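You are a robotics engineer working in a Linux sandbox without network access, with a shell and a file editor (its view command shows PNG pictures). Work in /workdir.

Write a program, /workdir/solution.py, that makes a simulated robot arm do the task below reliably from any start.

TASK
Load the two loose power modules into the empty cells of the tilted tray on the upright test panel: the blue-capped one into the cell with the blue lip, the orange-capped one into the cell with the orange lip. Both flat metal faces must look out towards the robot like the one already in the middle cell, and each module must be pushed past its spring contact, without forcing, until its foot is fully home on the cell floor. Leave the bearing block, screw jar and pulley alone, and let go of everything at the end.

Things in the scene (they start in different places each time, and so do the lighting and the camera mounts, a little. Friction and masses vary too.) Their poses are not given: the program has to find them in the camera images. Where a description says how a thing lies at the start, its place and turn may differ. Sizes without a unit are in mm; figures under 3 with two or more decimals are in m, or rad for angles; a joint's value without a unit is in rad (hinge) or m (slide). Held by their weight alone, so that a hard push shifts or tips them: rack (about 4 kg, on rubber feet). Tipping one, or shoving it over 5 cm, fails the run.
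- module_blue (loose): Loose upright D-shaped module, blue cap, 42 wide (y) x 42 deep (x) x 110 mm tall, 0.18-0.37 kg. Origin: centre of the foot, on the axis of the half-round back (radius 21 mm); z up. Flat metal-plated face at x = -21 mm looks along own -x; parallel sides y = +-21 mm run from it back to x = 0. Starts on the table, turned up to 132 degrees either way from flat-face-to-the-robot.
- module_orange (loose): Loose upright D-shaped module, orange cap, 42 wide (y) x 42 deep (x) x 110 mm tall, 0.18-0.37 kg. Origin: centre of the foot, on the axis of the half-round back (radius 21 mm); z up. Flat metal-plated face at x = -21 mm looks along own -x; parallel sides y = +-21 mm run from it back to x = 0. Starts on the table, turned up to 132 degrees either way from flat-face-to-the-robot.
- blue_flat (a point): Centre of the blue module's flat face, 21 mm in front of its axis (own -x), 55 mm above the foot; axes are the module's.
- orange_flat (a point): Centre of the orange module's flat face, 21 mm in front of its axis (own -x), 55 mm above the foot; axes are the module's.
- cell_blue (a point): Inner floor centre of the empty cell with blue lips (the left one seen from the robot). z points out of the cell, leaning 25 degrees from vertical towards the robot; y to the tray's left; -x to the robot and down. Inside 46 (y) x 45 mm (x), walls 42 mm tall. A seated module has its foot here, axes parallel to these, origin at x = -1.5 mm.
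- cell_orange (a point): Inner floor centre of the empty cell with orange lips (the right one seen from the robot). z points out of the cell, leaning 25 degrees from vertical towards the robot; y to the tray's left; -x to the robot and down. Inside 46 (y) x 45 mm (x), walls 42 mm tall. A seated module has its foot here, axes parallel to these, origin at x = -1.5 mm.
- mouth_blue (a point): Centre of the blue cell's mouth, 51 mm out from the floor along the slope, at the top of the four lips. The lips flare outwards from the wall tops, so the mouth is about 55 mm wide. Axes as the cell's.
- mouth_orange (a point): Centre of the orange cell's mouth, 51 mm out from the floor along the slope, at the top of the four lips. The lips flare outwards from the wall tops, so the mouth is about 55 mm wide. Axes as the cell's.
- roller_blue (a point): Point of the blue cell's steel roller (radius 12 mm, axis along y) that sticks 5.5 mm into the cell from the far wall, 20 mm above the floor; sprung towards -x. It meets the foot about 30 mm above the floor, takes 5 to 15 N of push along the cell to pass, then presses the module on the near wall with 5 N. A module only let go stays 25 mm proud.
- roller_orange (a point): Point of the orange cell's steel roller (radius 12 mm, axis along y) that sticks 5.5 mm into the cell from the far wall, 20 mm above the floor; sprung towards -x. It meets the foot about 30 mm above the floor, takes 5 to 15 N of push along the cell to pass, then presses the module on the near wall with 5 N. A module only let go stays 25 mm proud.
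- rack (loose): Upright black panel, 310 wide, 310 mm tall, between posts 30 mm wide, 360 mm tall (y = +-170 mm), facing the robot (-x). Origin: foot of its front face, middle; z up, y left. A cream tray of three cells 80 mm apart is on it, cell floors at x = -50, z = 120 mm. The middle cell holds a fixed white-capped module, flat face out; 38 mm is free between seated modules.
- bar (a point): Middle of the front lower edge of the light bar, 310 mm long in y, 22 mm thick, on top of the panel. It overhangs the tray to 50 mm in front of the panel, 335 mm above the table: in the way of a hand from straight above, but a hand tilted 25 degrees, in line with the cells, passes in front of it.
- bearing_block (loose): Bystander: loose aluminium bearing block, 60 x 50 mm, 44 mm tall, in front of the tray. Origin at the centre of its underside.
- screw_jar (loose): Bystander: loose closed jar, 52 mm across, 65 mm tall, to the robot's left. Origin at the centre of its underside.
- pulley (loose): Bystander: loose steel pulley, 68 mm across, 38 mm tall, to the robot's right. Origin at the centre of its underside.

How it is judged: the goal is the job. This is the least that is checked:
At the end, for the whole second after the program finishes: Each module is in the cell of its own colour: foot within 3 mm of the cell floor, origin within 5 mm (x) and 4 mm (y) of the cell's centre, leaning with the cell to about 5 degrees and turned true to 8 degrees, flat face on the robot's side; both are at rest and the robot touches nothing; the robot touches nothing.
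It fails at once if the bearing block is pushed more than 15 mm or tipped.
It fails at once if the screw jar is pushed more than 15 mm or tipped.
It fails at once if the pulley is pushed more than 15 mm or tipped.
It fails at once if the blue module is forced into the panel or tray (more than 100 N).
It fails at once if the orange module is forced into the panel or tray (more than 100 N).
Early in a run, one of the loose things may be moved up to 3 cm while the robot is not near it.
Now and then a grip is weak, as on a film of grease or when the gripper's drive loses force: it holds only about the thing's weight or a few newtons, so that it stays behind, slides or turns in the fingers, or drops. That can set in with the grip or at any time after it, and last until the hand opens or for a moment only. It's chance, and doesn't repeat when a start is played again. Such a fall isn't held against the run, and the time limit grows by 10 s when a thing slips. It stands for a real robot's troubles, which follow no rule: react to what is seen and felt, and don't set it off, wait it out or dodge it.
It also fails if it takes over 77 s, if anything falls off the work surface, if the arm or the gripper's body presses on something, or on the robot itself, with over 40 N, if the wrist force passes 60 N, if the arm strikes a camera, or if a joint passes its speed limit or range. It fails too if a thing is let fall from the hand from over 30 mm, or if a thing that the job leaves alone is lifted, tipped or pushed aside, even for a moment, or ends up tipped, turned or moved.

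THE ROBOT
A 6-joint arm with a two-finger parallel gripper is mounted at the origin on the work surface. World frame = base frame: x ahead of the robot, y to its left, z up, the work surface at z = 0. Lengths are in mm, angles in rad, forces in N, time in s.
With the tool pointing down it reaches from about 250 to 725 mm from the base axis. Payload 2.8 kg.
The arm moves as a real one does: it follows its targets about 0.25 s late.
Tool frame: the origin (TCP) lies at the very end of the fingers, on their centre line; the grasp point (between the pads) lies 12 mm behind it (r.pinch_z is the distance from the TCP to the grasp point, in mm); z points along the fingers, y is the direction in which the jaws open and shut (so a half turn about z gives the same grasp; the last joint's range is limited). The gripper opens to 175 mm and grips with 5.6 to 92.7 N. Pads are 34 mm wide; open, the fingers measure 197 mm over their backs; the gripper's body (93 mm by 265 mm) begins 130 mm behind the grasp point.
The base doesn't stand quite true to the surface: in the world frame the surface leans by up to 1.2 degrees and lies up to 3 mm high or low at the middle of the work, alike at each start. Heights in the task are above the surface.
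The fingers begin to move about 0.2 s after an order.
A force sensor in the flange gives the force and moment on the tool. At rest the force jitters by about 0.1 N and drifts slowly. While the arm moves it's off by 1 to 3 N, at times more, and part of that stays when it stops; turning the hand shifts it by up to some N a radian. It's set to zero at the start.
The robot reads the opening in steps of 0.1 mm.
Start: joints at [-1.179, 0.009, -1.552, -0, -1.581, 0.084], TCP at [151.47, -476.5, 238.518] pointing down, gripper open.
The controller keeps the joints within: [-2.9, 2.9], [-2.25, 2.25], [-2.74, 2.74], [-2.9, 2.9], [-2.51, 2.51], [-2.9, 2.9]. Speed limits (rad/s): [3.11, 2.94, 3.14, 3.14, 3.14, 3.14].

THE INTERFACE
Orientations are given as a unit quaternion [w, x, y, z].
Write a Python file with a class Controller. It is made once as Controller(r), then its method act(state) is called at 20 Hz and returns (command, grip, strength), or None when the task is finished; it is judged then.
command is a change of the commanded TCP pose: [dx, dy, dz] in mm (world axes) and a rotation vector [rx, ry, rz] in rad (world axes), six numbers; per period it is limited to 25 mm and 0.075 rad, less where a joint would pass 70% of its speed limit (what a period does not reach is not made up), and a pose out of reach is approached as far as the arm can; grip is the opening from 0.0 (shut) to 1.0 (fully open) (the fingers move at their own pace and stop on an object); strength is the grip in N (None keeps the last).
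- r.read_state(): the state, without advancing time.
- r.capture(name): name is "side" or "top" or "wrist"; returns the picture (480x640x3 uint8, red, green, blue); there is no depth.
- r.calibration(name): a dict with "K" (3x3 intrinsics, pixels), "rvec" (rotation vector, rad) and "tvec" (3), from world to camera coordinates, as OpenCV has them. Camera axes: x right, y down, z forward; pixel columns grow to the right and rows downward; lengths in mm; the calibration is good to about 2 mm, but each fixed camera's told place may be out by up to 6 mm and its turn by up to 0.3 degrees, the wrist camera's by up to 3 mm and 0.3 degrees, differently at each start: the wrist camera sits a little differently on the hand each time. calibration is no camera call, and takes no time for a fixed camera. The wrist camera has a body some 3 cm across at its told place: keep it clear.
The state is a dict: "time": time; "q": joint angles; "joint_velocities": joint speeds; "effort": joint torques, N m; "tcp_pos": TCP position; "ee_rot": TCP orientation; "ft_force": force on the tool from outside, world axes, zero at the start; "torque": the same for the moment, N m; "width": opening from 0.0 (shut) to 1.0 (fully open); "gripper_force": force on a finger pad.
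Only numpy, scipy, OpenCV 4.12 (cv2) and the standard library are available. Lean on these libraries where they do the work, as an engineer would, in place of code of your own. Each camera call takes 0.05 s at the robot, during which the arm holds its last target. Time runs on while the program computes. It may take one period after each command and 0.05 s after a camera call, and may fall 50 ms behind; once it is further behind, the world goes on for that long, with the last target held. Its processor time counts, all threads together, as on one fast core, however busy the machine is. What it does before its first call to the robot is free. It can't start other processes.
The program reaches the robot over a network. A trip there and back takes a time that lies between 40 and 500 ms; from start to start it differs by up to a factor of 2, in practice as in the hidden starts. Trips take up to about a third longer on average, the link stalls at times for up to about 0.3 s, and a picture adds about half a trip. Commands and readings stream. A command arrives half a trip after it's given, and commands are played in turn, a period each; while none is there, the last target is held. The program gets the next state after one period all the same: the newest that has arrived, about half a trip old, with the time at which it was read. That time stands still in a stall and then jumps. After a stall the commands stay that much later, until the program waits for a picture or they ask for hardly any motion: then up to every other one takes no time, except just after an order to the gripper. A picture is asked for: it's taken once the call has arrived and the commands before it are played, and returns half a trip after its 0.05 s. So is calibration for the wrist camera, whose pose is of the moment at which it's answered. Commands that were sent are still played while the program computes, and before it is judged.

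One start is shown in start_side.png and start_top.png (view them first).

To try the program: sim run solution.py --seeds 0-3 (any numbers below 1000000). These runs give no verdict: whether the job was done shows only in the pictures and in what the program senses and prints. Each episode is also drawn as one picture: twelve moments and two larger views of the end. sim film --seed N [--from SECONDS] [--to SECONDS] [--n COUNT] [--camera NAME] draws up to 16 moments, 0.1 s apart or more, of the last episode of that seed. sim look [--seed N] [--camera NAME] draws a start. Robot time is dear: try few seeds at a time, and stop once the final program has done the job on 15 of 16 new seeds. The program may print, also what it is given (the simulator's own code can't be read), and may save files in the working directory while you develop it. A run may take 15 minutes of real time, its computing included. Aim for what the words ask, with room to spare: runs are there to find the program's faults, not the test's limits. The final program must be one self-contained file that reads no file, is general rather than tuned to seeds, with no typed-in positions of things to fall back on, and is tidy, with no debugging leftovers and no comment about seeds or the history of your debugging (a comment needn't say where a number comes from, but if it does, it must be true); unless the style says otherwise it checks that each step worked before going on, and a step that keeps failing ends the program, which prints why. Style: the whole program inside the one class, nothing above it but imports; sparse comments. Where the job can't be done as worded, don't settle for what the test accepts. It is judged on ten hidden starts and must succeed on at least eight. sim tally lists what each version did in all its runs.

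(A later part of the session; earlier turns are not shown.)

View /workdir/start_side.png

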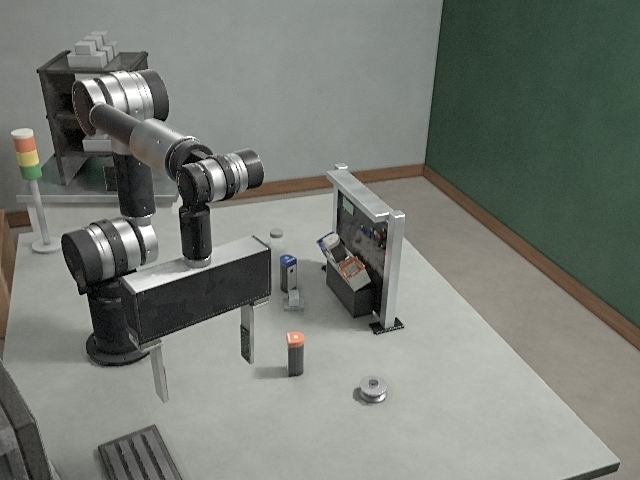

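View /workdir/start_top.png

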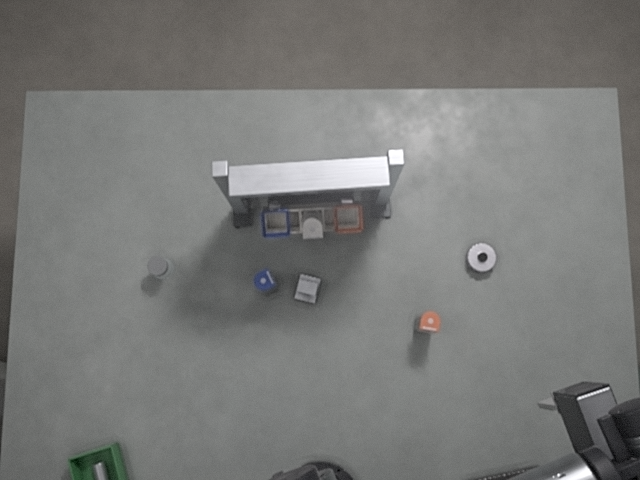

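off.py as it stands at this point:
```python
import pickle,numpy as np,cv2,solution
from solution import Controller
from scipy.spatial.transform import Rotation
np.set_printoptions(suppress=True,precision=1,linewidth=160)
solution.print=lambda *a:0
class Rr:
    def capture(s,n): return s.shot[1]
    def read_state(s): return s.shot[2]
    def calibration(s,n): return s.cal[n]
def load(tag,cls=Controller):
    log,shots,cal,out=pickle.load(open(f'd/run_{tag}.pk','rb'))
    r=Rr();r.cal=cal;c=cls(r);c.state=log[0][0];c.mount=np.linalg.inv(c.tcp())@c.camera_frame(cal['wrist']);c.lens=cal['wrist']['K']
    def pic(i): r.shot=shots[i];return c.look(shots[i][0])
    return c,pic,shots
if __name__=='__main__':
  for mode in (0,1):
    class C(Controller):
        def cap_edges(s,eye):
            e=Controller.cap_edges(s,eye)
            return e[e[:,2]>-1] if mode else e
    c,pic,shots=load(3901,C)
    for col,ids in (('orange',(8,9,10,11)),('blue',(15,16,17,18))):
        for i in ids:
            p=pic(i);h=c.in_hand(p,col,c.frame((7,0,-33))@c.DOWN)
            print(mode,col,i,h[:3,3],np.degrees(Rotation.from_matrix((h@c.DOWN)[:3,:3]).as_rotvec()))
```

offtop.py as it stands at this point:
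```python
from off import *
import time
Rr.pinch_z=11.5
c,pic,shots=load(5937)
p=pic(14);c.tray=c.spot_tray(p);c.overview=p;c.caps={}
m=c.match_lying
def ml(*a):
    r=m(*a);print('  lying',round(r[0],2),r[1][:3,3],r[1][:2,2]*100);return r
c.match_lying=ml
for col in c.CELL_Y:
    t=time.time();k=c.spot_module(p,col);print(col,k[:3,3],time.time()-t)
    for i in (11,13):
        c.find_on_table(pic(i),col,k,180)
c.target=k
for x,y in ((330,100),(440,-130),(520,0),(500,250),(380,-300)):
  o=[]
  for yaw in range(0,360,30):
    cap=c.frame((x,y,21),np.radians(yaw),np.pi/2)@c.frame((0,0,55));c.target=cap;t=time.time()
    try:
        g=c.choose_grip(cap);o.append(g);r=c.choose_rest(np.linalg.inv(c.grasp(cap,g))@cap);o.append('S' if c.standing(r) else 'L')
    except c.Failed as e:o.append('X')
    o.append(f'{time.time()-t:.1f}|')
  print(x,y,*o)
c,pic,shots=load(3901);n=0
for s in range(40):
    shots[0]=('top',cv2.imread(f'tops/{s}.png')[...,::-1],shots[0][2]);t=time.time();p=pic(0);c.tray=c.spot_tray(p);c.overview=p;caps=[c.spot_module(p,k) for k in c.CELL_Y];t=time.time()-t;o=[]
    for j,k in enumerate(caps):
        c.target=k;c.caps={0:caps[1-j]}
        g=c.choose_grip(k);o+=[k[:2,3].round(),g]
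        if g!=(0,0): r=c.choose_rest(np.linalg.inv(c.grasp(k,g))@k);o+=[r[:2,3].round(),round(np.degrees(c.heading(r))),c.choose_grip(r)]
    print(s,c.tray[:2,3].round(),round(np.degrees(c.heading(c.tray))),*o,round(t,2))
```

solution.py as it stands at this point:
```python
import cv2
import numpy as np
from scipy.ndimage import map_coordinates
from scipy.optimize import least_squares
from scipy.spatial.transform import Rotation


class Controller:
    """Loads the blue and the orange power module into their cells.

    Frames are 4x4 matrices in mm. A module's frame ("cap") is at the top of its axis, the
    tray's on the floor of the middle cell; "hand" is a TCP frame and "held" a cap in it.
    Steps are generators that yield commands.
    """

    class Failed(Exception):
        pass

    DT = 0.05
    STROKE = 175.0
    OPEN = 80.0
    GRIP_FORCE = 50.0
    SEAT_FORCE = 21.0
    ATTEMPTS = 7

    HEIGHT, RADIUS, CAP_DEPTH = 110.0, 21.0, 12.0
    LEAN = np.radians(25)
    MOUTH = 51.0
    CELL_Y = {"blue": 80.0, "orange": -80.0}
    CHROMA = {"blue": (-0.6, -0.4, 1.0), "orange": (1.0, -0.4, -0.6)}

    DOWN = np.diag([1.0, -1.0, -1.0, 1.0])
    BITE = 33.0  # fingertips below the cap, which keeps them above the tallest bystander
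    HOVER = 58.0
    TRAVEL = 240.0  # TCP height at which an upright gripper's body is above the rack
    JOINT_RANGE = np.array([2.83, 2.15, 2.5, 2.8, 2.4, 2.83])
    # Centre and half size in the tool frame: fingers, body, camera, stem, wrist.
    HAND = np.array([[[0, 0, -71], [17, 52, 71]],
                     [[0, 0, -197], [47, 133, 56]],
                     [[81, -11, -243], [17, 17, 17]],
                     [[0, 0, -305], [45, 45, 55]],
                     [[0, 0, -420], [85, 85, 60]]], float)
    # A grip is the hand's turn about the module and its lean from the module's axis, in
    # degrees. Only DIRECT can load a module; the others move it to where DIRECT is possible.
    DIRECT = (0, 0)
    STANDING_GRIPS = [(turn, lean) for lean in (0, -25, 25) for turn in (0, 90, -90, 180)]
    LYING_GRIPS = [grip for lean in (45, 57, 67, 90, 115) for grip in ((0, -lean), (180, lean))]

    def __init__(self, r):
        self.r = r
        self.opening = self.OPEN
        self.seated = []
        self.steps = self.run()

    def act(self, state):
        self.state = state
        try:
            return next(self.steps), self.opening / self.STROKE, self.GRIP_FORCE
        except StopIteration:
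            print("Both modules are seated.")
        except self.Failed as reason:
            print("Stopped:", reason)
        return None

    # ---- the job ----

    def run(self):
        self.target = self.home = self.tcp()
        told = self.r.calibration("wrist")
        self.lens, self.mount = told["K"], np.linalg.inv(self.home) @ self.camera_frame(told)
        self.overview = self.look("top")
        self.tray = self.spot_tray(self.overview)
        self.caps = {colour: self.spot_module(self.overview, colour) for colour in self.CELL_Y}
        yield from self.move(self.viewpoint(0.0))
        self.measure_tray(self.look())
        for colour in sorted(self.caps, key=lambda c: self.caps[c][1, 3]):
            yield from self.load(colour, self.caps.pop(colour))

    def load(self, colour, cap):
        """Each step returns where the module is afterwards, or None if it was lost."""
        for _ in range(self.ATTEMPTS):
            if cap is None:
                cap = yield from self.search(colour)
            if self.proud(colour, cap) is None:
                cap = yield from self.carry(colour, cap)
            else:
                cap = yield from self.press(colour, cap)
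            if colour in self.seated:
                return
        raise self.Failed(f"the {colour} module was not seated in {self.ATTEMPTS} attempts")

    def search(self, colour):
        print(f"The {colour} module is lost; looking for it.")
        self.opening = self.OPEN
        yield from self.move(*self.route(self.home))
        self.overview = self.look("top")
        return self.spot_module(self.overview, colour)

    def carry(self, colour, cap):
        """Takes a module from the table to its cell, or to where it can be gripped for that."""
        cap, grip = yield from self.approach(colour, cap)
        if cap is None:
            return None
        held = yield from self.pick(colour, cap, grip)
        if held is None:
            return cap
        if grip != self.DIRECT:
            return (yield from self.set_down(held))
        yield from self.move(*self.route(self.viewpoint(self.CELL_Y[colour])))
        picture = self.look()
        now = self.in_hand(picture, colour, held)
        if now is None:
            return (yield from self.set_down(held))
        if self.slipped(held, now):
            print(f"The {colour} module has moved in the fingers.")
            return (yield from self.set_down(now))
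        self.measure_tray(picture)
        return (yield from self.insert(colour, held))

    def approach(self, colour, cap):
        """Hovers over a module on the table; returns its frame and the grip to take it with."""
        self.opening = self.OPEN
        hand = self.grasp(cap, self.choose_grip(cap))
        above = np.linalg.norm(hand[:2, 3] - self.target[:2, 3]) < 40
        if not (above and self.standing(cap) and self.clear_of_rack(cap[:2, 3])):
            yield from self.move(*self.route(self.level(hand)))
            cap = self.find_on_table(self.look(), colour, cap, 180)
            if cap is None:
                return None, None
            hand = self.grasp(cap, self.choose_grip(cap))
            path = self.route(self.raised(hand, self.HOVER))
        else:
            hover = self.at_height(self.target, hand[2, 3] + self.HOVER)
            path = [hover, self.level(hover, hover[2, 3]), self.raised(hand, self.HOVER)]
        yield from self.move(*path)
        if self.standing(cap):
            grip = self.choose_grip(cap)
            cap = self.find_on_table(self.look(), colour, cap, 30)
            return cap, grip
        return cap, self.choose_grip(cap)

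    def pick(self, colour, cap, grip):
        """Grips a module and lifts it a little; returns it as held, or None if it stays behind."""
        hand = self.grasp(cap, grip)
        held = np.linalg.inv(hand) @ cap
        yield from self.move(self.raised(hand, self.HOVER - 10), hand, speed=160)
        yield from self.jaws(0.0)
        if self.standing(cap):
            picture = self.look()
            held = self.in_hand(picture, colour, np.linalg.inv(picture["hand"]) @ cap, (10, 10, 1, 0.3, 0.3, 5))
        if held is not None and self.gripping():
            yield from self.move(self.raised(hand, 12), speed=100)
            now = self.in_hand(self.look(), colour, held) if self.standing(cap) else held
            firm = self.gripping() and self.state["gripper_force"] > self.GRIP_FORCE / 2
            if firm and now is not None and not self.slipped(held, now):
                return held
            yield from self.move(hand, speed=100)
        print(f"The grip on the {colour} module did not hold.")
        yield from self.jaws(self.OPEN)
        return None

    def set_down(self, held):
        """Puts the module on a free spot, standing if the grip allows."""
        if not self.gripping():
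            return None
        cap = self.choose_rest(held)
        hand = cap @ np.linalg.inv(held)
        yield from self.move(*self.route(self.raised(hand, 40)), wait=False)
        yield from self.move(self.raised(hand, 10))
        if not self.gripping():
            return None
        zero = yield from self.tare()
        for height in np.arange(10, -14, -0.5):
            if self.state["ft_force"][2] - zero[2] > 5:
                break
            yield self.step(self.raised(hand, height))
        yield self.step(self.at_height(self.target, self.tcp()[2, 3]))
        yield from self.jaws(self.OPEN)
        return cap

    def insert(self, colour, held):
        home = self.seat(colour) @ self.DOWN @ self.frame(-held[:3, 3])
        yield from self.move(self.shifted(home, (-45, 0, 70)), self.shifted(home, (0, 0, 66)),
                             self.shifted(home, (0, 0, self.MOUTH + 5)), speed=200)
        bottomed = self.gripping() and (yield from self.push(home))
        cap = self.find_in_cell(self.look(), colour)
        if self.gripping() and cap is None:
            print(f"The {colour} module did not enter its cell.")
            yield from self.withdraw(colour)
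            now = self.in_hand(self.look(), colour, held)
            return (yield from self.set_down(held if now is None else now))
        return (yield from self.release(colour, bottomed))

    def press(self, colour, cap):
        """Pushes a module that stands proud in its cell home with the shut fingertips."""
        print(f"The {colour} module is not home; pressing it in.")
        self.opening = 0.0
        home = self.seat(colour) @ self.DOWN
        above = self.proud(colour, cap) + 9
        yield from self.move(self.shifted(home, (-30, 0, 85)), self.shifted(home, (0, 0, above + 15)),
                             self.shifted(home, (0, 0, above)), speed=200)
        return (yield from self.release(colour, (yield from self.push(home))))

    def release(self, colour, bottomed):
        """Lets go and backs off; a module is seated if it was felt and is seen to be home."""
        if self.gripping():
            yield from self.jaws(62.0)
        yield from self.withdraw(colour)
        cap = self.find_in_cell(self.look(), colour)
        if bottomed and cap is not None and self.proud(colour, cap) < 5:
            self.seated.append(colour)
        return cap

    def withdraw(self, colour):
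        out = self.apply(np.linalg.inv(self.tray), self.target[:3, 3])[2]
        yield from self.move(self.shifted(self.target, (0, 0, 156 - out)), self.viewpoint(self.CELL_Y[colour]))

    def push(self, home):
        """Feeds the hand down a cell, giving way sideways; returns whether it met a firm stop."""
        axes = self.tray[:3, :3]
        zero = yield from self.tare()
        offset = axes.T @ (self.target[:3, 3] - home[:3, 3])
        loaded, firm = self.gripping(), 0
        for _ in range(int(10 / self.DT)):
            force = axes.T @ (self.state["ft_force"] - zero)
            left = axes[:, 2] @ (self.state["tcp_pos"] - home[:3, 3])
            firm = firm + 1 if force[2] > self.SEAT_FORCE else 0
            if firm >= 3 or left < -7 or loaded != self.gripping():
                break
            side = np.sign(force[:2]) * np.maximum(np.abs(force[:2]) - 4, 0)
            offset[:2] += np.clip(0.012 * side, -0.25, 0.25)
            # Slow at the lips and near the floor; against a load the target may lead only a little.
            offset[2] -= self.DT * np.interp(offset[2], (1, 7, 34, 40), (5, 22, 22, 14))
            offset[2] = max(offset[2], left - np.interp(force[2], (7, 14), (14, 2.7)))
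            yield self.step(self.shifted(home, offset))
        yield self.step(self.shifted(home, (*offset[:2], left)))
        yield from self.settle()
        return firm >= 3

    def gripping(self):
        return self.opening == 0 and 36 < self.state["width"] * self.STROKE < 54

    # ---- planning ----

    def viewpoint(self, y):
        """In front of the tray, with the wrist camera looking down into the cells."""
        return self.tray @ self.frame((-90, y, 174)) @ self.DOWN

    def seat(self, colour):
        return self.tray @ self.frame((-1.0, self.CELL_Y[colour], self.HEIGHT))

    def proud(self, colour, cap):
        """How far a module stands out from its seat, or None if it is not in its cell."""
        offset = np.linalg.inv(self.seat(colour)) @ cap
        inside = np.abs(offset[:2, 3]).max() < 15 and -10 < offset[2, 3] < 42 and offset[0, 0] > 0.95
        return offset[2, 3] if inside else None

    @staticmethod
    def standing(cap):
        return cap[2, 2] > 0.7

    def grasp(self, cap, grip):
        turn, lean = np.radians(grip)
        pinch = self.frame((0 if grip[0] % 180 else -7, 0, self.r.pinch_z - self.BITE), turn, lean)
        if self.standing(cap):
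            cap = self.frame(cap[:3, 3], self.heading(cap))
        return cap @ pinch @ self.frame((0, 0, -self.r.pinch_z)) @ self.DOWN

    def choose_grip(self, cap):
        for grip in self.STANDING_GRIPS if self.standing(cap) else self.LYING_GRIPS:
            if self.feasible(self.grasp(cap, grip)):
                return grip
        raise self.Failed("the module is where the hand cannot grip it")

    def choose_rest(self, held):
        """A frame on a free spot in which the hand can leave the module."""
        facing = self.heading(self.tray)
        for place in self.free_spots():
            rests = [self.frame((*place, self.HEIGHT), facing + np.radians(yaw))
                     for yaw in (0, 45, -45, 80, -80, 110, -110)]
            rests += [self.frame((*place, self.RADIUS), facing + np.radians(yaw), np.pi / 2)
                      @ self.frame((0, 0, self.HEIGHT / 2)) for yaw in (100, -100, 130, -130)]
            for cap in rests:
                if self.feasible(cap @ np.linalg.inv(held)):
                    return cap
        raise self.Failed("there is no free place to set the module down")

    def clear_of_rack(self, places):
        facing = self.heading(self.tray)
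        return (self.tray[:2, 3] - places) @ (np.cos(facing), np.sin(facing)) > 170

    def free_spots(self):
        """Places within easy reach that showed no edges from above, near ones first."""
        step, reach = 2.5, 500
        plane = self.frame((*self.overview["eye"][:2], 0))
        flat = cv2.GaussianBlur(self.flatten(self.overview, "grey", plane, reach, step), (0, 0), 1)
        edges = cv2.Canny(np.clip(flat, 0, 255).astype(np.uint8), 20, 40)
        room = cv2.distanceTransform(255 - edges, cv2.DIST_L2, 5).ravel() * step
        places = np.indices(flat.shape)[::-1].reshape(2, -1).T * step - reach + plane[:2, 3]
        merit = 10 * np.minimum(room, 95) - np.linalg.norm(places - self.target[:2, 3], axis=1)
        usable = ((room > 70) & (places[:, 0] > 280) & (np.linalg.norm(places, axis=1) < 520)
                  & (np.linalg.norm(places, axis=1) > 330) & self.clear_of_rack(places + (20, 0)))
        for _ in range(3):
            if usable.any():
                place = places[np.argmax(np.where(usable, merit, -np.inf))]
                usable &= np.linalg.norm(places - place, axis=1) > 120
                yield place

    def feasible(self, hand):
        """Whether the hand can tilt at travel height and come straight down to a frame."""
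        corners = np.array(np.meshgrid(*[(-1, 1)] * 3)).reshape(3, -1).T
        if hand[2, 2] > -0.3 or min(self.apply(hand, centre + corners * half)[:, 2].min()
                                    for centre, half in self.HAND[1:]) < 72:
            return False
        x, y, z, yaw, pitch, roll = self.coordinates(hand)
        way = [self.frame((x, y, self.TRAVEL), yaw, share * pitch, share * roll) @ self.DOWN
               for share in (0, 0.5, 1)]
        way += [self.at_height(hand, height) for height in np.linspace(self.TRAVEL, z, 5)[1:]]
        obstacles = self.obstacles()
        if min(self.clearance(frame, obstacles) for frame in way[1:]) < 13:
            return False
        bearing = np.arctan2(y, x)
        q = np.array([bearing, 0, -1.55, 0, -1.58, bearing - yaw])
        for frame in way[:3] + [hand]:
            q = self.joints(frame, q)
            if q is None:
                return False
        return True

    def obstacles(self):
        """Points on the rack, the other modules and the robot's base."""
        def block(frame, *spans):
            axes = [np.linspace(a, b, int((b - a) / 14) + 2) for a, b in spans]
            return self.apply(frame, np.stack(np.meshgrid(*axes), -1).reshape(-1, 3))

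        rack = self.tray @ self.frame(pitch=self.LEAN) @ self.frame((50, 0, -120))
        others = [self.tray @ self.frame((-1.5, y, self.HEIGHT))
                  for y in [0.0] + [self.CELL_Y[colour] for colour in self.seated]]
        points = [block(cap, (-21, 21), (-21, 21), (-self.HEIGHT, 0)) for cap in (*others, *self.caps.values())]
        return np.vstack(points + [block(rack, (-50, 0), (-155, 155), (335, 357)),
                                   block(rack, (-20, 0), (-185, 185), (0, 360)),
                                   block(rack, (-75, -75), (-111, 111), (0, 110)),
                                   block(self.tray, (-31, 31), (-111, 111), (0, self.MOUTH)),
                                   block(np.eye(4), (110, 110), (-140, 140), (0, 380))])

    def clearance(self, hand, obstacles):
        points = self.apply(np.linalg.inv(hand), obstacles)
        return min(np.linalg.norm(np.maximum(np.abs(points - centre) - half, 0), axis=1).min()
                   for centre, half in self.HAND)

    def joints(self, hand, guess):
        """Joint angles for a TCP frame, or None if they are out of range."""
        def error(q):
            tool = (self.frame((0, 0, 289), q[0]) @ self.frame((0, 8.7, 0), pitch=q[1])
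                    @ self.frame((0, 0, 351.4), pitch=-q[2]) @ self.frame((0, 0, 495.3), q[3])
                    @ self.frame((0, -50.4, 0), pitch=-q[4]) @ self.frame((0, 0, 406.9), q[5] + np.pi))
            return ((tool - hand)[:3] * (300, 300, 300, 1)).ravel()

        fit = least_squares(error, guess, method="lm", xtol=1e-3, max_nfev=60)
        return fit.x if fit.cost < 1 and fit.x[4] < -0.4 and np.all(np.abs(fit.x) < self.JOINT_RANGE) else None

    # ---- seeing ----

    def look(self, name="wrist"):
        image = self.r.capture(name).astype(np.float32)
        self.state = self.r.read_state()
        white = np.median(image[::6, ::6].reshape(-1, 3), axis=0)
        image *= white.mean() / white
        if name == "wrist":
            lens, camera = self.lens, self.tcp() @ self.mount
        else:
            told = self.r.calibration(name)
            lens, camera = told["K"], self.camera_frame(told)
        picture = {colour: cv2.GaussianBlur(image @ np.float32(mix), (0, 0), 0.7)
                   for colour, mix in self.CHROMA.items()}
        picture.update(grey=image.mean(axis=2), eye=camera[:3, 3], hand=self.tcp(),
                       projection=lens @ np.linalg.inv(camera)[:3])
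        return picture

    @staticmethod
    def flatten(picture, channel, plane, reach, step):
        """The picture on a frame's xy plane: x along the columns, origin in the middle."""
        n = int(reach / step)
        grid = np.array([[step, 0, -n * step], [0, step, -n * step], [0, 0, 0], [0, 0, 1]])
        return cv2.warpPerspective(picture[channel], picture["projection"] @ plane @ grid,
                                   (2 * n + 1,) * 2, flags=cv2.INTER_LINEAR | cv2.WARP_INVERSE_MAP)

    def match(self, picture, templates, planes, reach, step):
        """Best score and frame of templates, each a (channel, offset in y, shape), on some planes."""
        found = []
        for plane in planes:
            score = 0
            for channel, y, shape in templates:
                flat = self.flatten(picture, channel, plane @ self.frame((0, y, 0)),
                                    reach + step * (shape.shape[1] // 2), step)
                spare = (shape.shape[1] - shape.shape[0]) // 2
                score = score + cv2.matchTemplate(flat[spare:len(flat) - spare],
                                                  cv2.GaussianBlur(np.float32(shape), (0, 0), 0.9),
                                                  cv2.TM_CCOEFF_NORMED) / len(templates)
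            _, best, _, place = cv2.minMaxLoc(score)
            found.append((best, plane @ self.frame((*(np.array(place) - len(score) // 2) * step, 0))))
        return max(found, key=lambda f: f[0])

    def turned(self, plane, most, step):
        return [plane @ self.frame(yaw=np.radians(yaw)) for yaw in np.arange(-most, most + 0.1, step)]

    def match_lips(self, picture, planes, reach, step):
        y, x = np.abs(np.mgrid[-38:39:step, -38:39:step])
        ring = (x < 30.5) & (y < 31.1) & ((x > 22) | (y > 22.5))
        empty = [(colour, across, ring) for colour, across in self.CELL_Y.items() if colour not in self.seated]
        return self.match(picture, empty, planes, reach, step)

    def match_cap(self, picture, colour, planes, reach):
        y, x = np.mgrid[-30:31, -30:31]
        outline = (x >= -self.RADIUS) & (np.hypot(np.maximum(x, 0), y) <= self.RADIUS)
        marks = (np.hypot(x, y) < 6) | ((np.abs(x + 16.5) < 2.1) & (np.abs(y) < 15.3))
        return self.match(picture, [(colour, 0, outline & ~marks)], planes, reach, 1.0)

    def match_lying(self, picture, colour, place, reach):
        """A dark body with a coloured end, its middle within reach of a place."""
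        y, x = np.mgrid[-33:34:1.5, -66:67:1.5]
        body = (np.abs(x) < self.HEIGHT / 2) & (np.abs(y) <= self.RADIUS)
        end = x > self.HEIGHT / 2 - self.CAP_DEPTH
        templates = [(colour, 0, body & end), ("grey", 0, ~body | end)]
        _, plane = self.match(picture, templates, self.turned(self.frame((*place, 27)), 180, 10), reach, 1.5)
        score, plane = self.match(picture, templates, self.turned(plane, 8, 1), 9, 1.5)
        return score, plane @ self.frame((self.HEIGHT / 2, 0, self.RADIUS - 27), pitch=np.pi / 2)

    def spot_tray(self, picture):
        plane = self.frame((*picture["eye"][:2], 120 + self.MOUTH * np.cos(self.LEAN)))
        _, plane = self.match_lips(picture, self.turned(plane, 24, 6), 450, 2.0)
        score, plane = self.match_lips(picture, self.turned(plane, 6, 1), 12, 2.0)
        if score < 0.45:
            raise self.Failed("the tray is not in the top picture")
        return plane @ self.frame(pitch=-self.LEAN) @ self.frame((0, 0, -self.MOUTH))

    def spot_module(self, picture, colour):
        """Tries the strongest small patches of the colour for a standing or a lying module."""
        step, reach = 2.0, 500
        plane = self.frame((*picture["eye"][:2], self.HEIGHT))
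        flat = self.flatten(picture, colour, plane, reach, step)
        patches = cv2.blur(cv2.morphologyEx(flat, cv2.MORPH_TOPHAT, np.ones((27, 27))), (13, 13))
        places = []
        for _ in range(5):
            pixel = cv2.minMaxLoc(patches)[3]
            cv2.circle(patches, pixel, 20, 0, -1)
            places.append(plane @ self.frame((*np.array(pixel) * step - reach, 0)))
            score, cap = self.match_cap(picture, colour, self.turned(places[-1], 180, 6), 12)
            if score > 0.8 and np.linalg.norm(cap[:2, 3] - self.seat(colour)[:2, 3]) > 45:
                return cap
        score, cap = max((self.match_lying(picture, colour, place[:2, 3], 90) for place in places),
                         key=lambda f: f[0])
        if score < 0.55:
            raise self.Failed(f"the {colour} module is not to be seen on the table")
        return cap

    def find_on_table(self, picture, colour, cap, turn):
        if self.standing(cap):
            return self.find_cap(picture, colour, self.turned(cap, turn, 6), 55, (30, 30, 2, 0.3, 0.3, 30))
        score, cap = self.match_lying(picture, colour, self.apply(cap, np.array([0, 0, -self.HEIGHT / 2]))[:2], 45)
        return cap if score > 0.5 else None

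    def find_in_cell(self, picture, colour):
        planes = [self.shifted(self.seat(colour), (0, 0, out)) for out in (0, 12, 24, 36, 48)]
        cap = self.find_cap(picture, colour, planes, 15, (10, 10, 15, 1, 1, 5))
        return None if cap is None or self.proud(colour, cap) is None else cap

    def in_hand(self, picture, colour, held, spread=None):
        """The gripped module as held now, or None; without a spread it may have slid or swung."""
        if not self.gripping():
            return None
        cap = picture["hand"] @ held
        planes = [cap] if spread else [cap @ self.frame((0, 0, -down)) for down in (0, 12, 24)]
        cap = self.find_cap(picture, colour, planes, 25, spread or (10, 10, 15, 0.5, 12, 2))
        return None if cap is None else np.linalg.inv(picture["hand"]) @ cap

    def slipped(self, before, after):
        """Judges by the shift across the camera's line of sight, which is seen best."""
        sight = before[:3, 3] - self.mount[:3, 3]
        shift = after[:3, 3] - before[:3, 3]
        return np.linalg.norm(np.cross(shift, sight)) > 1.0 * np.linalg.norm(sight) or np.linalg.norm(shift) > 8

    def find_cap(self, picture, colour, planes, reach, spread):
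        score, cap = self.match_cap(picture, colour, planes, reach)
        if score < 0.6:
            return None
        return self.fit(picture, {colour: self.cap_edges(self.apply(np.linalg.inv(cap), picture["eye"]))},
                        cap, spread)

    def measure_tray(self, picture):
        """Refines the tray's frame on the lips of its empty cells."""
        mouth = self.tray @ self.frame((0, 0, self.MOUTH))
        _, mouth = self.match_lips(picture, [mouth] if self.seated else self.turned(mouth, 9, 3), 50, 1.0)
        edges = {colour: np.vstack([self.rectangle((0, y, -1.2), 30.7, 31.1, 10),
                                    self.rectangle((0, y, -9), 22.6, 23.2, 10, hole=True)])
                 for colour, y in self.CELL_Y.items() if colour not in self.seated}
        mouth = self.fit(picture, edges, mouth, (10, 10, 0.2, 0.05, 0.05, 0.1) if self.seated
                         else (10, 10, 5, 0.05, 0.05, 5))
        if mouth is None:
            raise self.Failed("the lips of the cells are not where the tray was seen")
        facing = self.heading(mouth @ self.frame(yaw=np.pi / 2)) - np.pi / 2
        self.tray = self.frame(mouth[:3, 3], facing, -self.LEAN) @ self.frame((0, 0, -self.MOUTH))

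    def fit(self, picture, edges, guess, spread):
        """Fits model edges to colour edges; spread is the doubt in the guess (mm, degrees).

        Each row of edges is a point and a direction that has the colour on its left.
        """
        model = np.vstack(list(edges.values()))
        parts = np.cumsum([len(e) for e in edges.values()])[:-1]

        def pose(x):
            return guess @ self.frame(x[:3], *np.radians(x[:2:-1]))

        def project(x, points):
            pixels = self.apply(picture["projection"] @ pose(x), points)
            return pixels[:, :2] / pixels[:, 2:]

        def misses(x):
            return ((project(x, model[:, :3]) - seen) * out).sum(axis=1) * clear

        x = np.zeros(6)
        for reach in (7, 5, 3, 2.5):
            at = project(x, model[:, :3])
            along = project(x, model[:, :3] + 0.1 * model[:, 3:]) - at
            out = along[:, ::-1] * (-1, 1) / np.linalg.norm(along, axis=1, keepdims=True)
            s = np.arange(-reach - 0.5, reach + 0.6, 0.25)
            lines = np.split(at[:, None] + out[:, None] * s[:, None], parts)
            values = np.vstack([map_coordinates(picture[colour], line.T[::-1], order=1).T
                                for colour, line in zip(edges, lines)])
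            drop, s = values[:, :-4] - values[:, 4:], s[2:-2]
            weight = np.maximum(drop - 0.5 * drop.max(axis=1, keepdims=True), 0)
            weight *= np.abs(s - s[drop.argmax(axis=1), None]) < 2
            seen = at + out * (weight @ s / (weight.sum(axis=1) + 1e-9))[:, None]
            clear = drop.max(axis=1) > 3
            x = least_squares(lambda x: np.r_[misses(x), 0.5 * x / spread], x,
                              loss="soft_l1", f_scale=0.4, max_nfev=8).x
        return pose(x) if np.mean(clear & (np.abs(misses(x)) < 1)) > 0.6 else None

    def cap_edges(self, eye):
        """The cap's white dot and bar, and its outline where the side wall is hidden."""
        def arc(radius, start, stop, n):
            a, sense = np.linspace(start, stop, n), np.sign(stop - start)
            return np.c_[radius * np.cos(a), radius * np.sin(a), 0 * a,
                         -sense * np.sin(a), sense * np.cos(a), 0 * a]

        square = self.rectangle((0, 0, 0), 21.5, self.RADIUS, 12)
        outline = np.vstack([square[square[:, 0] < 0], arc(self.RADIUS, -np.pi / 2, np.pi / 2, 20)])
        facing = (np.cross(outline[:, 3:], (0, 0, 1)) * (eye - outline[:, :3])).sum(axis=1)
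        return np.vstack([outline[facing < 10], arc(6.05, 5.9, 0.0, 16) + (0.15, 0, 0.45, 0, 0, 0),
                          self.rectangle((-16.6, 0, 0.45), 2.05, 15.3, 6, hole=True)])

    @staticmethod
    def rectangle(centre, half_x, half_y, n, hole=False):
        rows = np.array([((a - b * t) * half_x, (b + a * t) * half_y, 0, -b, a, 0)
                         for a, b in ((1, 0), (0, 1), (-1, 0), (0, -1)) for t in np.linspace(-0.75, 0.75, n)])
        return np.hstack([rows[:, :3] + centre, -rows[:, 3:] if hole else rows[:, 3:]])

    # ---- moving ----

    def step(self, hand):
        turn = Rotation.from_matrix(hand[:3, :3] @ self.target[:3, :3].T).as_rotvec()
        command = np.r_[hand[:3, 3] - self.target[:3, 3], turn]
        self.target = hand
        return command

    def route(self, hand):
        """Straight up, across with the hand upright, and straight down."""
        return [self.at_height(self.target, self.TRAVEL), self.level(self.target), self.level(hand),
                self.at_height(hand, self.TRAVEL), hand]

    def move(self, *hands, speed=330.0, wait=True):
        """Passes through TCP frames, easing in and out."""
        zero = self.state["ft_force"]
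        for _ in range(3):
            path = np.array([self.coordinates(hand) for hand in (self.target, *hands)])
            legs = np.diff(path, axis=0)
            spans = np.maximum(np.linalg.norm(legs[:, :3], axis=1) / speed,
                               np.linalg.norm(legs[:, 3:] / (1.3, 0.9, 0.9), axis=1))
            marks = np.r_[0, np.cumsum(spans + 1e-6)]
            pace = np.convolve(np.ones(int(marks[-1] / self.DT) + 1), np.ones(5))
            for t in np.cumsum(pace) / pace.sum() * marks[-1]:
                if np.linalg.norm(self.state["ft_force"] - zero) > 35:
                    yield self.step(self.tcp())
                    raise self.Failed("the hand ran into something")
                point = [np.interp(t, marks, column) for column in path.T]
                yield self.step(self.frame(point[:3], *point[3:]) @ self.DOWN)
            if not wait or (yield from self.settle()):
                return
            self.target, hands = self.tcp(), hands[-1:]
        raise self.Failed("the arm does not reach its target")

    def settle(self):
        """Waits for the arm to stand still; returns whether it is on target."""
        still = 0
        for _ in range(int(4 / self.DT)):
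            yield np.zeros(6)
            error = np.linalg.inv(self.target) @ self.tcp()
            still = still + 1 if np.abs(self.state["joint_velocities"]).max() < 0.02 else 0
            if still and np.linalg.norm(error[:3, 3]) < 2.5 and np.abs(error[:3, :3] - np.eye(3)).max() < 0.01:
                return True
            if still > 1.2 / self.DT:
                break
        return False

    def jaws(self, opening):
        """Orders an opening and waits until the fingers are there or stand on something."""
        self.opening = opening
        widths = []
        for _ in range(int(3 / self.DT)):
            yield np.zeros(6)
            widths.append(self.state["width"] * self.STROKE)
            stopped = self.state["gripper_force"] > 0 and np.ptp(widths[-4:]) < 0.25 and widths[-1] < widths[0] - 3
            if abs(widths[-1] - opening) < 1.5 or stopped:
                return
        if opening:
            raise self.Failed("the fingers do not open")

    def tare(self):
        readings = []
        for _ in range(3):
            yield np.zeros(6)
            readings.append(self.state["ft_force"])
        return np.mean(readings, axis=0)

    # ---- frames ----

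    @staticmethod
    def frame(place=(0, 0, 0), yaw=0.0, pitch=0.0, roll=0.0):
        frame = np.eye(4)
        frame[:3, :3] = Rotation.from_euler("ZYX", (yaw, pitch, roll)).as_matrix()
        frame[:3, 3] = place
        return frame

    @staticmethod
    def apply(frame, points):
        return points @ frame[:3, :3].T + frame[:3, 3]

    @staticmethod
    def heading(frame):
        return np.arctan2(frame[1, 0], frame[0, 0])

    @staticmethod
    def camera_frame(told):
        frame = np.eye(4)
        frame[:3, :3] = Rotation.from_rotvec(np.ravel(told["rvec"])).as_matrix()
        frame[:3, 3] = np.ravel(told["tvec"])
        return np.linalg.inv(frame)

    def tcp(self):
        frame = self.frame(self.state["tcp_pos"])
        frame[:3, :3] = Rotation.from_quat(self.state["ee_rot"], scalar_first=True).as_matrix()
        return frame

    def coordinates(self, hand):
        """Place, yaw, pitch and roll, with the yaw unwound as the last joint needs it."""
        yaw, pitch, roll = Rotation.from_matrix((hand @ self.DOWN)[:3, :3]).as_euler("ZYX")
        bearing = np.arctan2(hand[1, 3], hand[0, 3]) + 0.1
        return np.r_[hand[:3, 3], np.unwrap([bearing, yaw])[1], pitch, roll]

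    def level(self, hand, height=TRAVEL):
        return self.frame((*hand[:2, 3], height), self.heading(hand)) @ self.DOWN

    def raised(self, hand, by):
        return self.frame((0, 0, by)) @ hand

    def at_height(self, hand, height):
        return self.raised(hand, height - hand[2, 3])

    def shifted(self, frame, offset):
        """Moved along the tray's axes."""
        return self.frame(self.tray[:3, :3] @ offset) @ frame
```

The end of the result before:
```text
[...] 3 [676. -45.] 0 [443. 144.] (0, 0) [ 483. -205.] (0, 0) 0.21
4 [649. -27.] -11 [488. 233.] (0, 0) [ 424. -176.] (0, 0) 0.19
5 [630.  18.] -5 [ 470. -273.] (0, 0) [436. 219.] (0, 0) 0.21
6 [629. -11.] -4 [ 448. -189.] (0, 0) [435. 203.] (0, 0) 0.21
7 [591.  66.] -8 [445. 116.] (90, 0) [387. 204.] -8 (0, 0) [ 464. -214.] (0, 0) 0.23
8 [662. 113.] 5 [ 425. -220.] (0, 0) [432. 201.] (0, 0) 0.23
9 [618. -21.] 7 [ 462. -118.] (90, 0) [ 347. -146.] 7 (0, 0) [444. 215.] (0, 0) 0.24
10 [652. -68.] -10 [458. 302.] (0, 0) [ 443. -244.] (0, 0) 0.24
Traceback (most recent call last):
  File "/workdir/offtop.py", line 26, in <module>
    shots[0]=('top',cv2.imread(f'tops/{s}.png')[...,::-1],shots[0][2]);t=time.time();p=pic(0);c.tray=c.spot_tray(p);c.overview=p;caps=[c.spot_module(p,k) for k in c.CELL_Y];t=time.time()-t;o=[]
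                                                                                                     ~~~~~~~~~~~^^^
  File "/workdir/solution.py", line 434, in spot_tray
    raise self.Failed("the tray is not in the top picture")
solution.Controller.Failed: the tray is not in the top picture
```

```bash
cd /workdir; cat > t.py <<'E'
from off import *
np.set_printoptions(precision=2)
Rr.pinch_z=11.5
c,pic,shots=load(5937)
p=pic(14);c.tray=c.spot_tray(p);c.overview=p;c.caps={}
c.JOINT_RANGE=np.ones(6)*9
for x,y,yaw in ((440,-130,150),(440,-130,200),(400,80,180),(360,80,180)):
  cap=c.frame((x,y,21),np.radians(yaw),np.pi/2)@c.frame((0,0,55))
  for g in ((180,57),(180,67),(0,-67)):
    h=c.grasp(cap,g);b=np.arctan2(y,x);q=np.array([b,0,-1.55,0,-1.58,b-c.coordinates(h)[3]])
    print(x,y,yaw,g,c.joints(h,q),c.joints(c.at_height(h,240),q),round(c.clearance(h,c.obstacles())),round(c.clearance(c.at_height(h,240),c.obstacles())))
c,pic,shots=load(3901)
m=c.match_lips
def ml(*a):
    r=m(*a);print('  ',round(r[0],2),r[1][:3,3],np.degrees(c.heading(r[1])));return r
c.match_lips=ml
shots[0]=('top',cv2.imread(f'tops/11.png')[...,::-1],shots[0][2]);c.spot_tray(pic(0))
E
python3 t.py; wc solution.py
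```

```text
440 -130 150 (180, 57) [ 0.13 -0.74 -2.75 -0.52 -0.72  0.98] [ 0.15 -0.88 -2.35 -0.37 -1.22  0.72] 0 98
440 -130 150 (180, 67) [ 0.01 -0.53 -2.54 -0.28 -0.8   0.7 ] [ 0.02 -0.66 -2.16 -0.21 -1.3   0.56] 46 136
440 -130 150 (0, -67) [ 0.01 -0.53 -2.54 -0.28 -0.8  -2.44] [ 0.02 -0.66 -2.16 -0.21 -1.3  -2.58] 46 136
440 -130 200 (180, 57) [-0.7  -0.37 -2.43  0.65 -0.89 -1.42] [-0.69 -0.61 -2.12  0.5  -1.34 -1.08] 18 103
440 -130 200 (180, 67) [-0.52 -0.33 -2.34  0.39 -0.9  -1.08] [-0.52 -0.51 -2.01  0.31 -1.38 -0.88] 40 143
440 -130 200 (0, -67) [-0.52 -0.33 -2.34  0.39 -0.9   2.06] [-0.52 -0.51 -2.01  0.31 -1.38  2.26] 40 143
400 80 180 (180, 57) [ 0.7  -1.18 -2.92 -0.44 -0.99  0.87] [ 0.71 -1.09 -2.43 -0.37 -1.36  0.71] 0 97
400 80 180 (180, 67) [ 0.54 -0.8  -2.69 -0.25 -0.92  0.66] [ 0.54 -0.85 -2.25 -0.21 -1.39  0.54] 14 139
400 80 180 (0, -67) [ 0.54 -0.8  -2.69 -0.25 -0.92 -2.48] [ 0.54 -0.85 -2.25 -0.21 -1.39 -2.6 ] 14 88
360 80 180 (180, 57) [ 0.9  -1.75 -3.09 -0.44 -1.43  0.88] [ 0.9  -1.23 -2.48 -0.44 -1.51  0.84] 0 64
360 80 180 (180, 67) [ 0.65 -1.05 -2.79 -0.27 -1.09  0.74] [ 0.65 -0.98 -2.31 -0.24 -1.49  0.63] 0 102
360 80 180 (0, -67) [ 0.65 -1.05 -2.79 -0.27 -1.09 -2.41] [ 0.65 -0.98 -2.31 -0.24 -1.49 -2.51] 0 52
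   0.88 [-129.42   67.2   166.22] 24.0
   0.0 [-137.12   52.08  166.22] 17.999999999999996
  672  3805 33315 solution.py
Traceback (most recent call last):
  File "/workdir/t.py", line 17, in <module>
    shots[0]=('top',cv2.imread(f'tops/11.png')[...,::-1],shots[0][2]);c.spot_tray(pic(0))
                                                                      ~~~~~~~~~~~^^^^^^^^
  File "/workdir/solution.py", line 434, in spot_tray
    raise self.Failed("the tray is not in the top picture")
solution.Controller.Failed: the tray is not in the top picture
```

```bash
cd /workdir; python3 - <<'E'
s=open('solution.py').read()
s=s.replace('''                spare = (shape''','''                flat += np.indices(flat.shape).sum(axis=0) % 2  # so that blank areas match nothing
                spare = (shape''')
s=s.replace("[2.83, 2.15, 2.5, 2.8","[2.83, 2.15, 2.62, 2.8").replace("if score < 0.55:","if score < 0.62:").replace("return cap if score > 0.5 else None","return cap if score > 0.58 else None")
open('solution.py','w').write(s)
E
python3 offtop.py | tail -45; cat solution.py devtail.py > dev.py; sim run dev.py --seeds 1-4
```

```text
330 100 (0, -67) S 0.1| (0, -45) S 0.1| (0, -45) S 0.1| (0, -45) S 0.1| (0, -45) S 0.1| (0, -90) L 0.1| (0, -90) L 0.1| (180, 90) L 0.1| (0, -90) L 0.1| (0, -45) S 0.1| (0, -45) S 0.1| (0, -67) S 0.1|
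440 -130 (0, -90) L 0.1| (0, -90) L 0.1| (0, -90) L 0.1| (0, -45) S 0.1| (0, -45) S 0.1| (0, -67) S 0.1| (180, 67) S 0.1| (0, -45) S 0.1| (0, -45) S 0.0| (0, -45) S 0.0| (0, -45) S 0.0| (0, -90) L 0.1|
520 0 (0, -115) L 0.1| X 0.1| X 0.1| X 0.1| (0, -45) S 0.1| (0, -57) S 0.1| (180, 57) S 0.1| (0, -57) S 0.1| (0, -45) S 0.1| X 0.1| X 0.1| (0, -115) L 0.1|
500 250 (0, -90) L 0.1| (0, -67) S 0.1| (0, -57) S 0.1| (0, -45) S 0.1| (0, -45) S 0.1| (0, -45) S 0.1| (0, -45) S 0.1| (180, 57) S 0.1| (0, -45) S 0.1| (0, -67) S 0.1| (0, -90) L 0.1| (0, -90) L 0.1|
380 -300 (0, -45) S 0.0| (0, -67) S 0.1| (0, -57) S 0.1| (0, -45) S 0.0| (0, -67) S 0.1| (180, 67) S 0.1| (0, -45) S 0.0| (0, -45) S 0.0| (0, -45) S 0.0| (0, -45) S 0.0| (0, -57) S 0.1| (0, -57) S 0.1|
0 [652. -38.] -11 [447. 212.] (0, 0) [518. -96.] (90, -25) [ 412. -154.] -11 (0, 0) 0.21
1 [581.  44.] 11 [457.  89.] (0, -25) [339. 109.] 56 (0, 0) [ 460. -240.] (0, 0) 0.22
2 [641.  26.] -11 [499. 240.] (0, 0) [ 475. -177.] (90, 0) [ 359. -144.] -11 (0, 0) 0.23
3 [676. -45.] 0 [443. 144.] (0, 0) [ 483. -205.] (0, 0) 0.22
4 [649. -27.] -11 [488. 233.] (0, 0) [ 424. -176.] (0, 0) 0.22
5 [630.  18.] -5 [ 470. -273.] (0, 0) [436. 219.] (0, 0) 0.21
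6 [629. -11.] -4 [ 448. -189.] (0, 0) [435. 203.] (0, 0) 0.22
7 [591.  66.] -8 [445. 116.] (90, 0) [387. 204.] -8 (0, 0) [ 464. -214.] (0, 0) 0.23
8 [662. 113.] 5 [ 425. -220.] (0, 0) [432. 201.] (0, 0) 0.24
9 [618. -21.] 7 [ 462. -118.] (90, 0) [ 347. -146.] 7 (0, 0) [444. 215.] (0, 0) 0.22
10 [652. -68.] -10 [458. 302.] (0, 0) [ 443. -244.] (0, 0) 0.22
11 [638. -47.] -11 [ 435. -194.] (0, 0) [520. 179.] (0, 0) 0.26
12 [620.  38.] -8 [499. 274.] (0, 0) [ 405. -194.] (0, 0) 0.31
13 [643. -11.] -5 [489. 269.] (0, 0) [ 453. -206.] (0, 0) 0.24
14 [637.  15.] 7 [ 529. -159.] (0, 0) [513. 259.] (90, 0) [387. 236.] 7 (0, 0) 0.23
15 [634. -11.] -11 [ 438. -275.] (0, 0) [454. 229.] (0, 0) 0.26
16 [588.  30.] -3 [448. 228.] (90, 0) [332. 244.] -3 (0, 0) [ 501. -222.] (0, 0) 0.27
17 [632. -44.] -4 [ 430. -174.] (0, 0) [480.  93.] (90, 0) [452. 211.] -4 (0, 0) 0.26
18 [682. -34.] -11 [ 483. -162.] (0, 0) [506. 100.] (0, 0) 0.28
19 [586. 101.] -10 [ 395. -204.] (0, 0) [447. 271.] (0, 0) 0.24
20 [602.  31.] 0 [ 450. -266.] (0, 0) [503. 223.] (0, 0) 0.23
21 [661.   6.] -9 [ 480. -131.] (0, 0) [451. 196.] (0, 0) 0.26
22 [586. -96.] 4 [ 446. -210.] (-90, 0) [ 329. -174.] 4 (0, 0) [456. 127.] (90, 0) [372. 224.] 4 (0, 0) 0.34
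23 [667.  41.] -10 [543. 200.] (0, 0) [ 478. -191.] (0, 0) 0.26
24 [608. -12.] -1 [483. 189.] (90, 0) [372. 224.] -1 (0, 0) [ 417. -253.] (0, 0) 0.25
25 [ 648. -108.] -2 [483. 177.] (0, 0) [ 405. -288.] (0, 0) 0.32
26 [667.  -8.] 3 [ 460. -252.] (0, 0) [437. 161.] (0, 0) 0.29
27 [664. -66.] -6 [460. 277.] (0, 0) [ 534. -215.] (90, 0) [ 442. -129.] -6 (0, 0) 0.24
28 [641.  83.] -11 [400. 191.] (0, 0) [ 474. -216.] (0, 0) 0.25
29 [565. -13.] -5 [420. 146.] (0, 0) [ 411. -296.] (0, 0) 0.32
30 [572. -56.] 4 [ 436. -184.] (90, -25) [ 322. -204.] 4 (0, 0) [396. 240.] (0, 0) 0.31
31 [640. -30.] -2 [492. 162.] (0, 0) [ 467. -227.] (0, 0) 0.33
32 [672.  50.] -3 [ 472. -136.] (0, 0) [540. 210.] (0, 0) 0.32
33 [634.  -3.] -7 [511. 222.] (0, 0) [ 501. -194.] (90, 0) [ 387. -219.] -7 (0, 0) 0.33
34 [618.  -8.] 2 [ 470. -178.] (0, 0) [461. 221.] (0, 0) 0.33
35 [668. -27.] 11 [ 460. -317.] (0, 0) [445. 187.] (0, 0) 0.33
36 [678.  50.] -3 [453. 207.] (0, 0) [ 481. -238.] (0, 0) 0.33
37 [613. -29.] 5 [467. 111.] (90, 0) [354. 139.] 5 (0, 0) [ 474. -226.] (0, 0) 0.33
38 [612. -50.] 2 [ 464. -318.] (0, 0) [517. 169.] (90, 0) [402. 144.] 2 (0, 0) 0.32
39 [610.  57.] -4 [ 478. -176.] (90, 0) [ 387. -256.] -4 (0, 0) [487. 168.] (-90, -25) [379. 106.] -4 (0, 0) 0.25
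seed 1: ran (24.36 s, 0.5 s of it while the program computed)
  peaks (forces smoothed over 0.04 s; joint_speed as a share of its limit): {'wrist_N': 32.66, 'joint_speed': 0.35}
  printed:
      3.0 tray [580.   52.4 119.7][ 10.2 -25.    0. ] [-0.6 -7.7 -0. ]
      6.6 pick orange [ 453.5 -234.9  111.4][11.3  0.1 -0. ] (0, 0)
      9.3   held [  7.   -3.1 -31.5][ 0.6 -1.1 -0.2] shift [-0.2  0.1  0.9] across 0.05
     11.8   held [  7.   -3.1 -31.7][ 0.5 -0.3 -0.2] shift [-0.2  0.   0.7] across 0.06
     11.8 tray [580.2  51.4 119.3][ 10.1 -25.    0. ] [-0.1 -1.1 -0.4]
     17.8 push True end [ 0.2 -0.1 -1.4] maxF [ 4.3  5.7 32. ] before floor [1.8 5.7 4. ] dur 4.6000000000000005
     17.8   cell [ 0.2 -0.1 -1.4][-0.3 -0.1 -0.6]
     19.7   cell None
     19.7 The orange module is lost; looking for it.
     22.7 spot [551.2 139.9 110. ][-168.    0.    0.]
     22.7 Stopped: the module is where the hand cannot grip it
     22.7 saved 19899
seed 2: ran (51.34 s, 1.01 s of it while the program computed)
  peaks (forces smoothed over 0.04 s; joint_speed as a share of its limit): {'wrist_N': 34.89, 'joint_speed': 0.51}
  printed:
      3.1 tray [643.8  56.3 118.7][ -9.6 -25.    0. ] [-5.2 25.9  1. ]
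      7.1 pick orange [ 475.8 -180.3  110.2][-93.1   0.1   0. ] (0, 0)
      9.8   held [  6.6  -0.4 -33.1][ 0.1  1.  -0.1] shift [ 0.3 -0.1 -1. ] across 0.04
     13.0   held [  6.   -0.3 -31.5][0.1 2.3 0. ] shift [-0.3 -0.   0.6] across 0.06
     13.0 tray [644.1  55.4 118.5][ -9.7 -25.    0. ] [ 0.3 -0.8 -0.3]
     19.0 push True end [-0.6  0.5 -1.5] maxF [ 8.1  1.5 27. ] before floor [5.9 0.8 4.8] dur 4.7
     19.0   cell [-0.3  0.5 -1.9][ 0.1 -0.6 -0.1]
     21.1   cell [-1.2 -0.4  7.6][-0.7  3.5 -0.6]
     21.1 The orange module is not home; pressing it in.
     24.9 push True end [ 0.5 -0.  -0.3] maxF [ 4.1  0.6 29.5] before floor [0.6 0.6 0.5] dur 2.2
     26.3   cell [-1.  -0.5  2.3][-0.   0.7 -0.2]
     30.9 pick blue [491.  244.5 105.7][-114.    0.    0.] (0, 0)
     33.8   held [  7.5  -0.3 -34.5][-0.1  2.2 -0. ] shift [ 0.3 -0.1 -1.1] across 0.10
     37.2   held [  6.7  -0.2 -31.6][-0.1  0.3  0.1] shift [-0.6  0.   1.8] across 0.10
     37.2 tray [642.9  56.5 118. ][ -9.7 -25.    0. ] [-1.4  0.9  0.1]
     43.5 push True end [-0.4 -0.1 -1.9] maxF [ 8.9  0.8 28.8] before floor [5.5 0.8 4.7] dur 4.75
     43.5   cell [-0.4  0.  -3. ][ 0.6 -0.7  0.4]
     45.5   cell None
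     45.5 The blue module is lost; looking for it.
     49.3 Stopped: the blue module is not to be seen on the table
     49.3 saved 18451
seed 3: ran (24.22 s, 1.19 s of it while the program computed)
  peaks (forces smoothed over 0.04 s; joint_speed as a share of its limit): {'wrist_N': 31.79, 'joint_speed': 0.34}
  printed:
      3.0 tray [654.1 -11.8 121.3][  1.8 -25.    0. ] [-3.5  5.8  3.1]
      6.4 pick orange [ 463.7 -179.8  111.9][ 5.  0. -0.] (0, 0)
      9.0   held [  6.5  -1.  -31.2][ 0.3 -0.1 -0.5] shift [-0.2  0.   0.5] across 0.02
     11.2   held [  6.6  -1.1 -31.3][ 0.4 -0.5 -0.4] shift [-0.1  0.   0.3] across 0.03
     11.2 tray [654.5 -12.8 120.7][  1.7 -25.   -0. ] [-0.  -1.  -0.7]
     17.2 push True end [-0.  -0.3 -1.7] maxF [ 5.8  5.2 31.1] before floor [1.6 5.2 4.7] dur 4.6000000000000005
     17.2   cell [-0.  -0.3 -1.5][-0.1  0.1 -1.2]
     19.1   cell None
     19.1 The orange module is lost; looking for it.
     22.1 Stopped: the orange module is not to be seen on the table
     22.1 saved 5937
seed 4: ran (24.48 s, 0.5 s of it while the program computed)
  peaks (forces smoothed over 0.04 s; joint_speed as a share of its limit): {'wrist_N': 33.64, 'joint_speed': 0.34}
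  printed:
      3.0 tray [655.4  -4.3 118.7][ -9.7 -25.   -0. ] [ 4.3  2.5 -3.5]
      6.7 pick orange [ 430.3 -161.9  107.9][-2.2  0.1 -0. ] (0, 0)
      9.5   held [  7.1  -1.  -33. ][ 0.1  0.1 -0.7] shift [ 0.  -0.  -0.1] across 0.02
     11.9   held [  6.9  -1.  -32.4][ 0.3 -0.4 -0.5] shift [-0.2 -0.   0.5] across 0.05
     11.9 tray [655.8  -5.3 117.6][ -9.6 -25.    0. ] [ 0.  -0.9 -1.2]
     17.8 push True end [ 0.  -0.2 -0.6] maxF [ 8.2  1.  31.6] before floor [2.6 1.  3.3] dur 4.5
     17.8   cell [ 0.1 -0.2 -0.5][-0.2  0.6 -1.7]
     19.7   cell None
     19.7 The orange module is lost; looking for it.
     22.8 spot [657.   77.6 110. ][-6.  0.  0.]
     22.8 Stopped: the module is where the hand cannot grip it
     22.8 saved 6710
seed 1 drawn, picture: /workdir/pics/film_8_1.png
seed 2 drawn, picture: /workdir/pics/film_8_2.png
seed 3 drawn, picture: /workdir/pics/film_8_3.png
seed 4 drawn, picture: /workdir/pics/film_8_4.png
4 run
```

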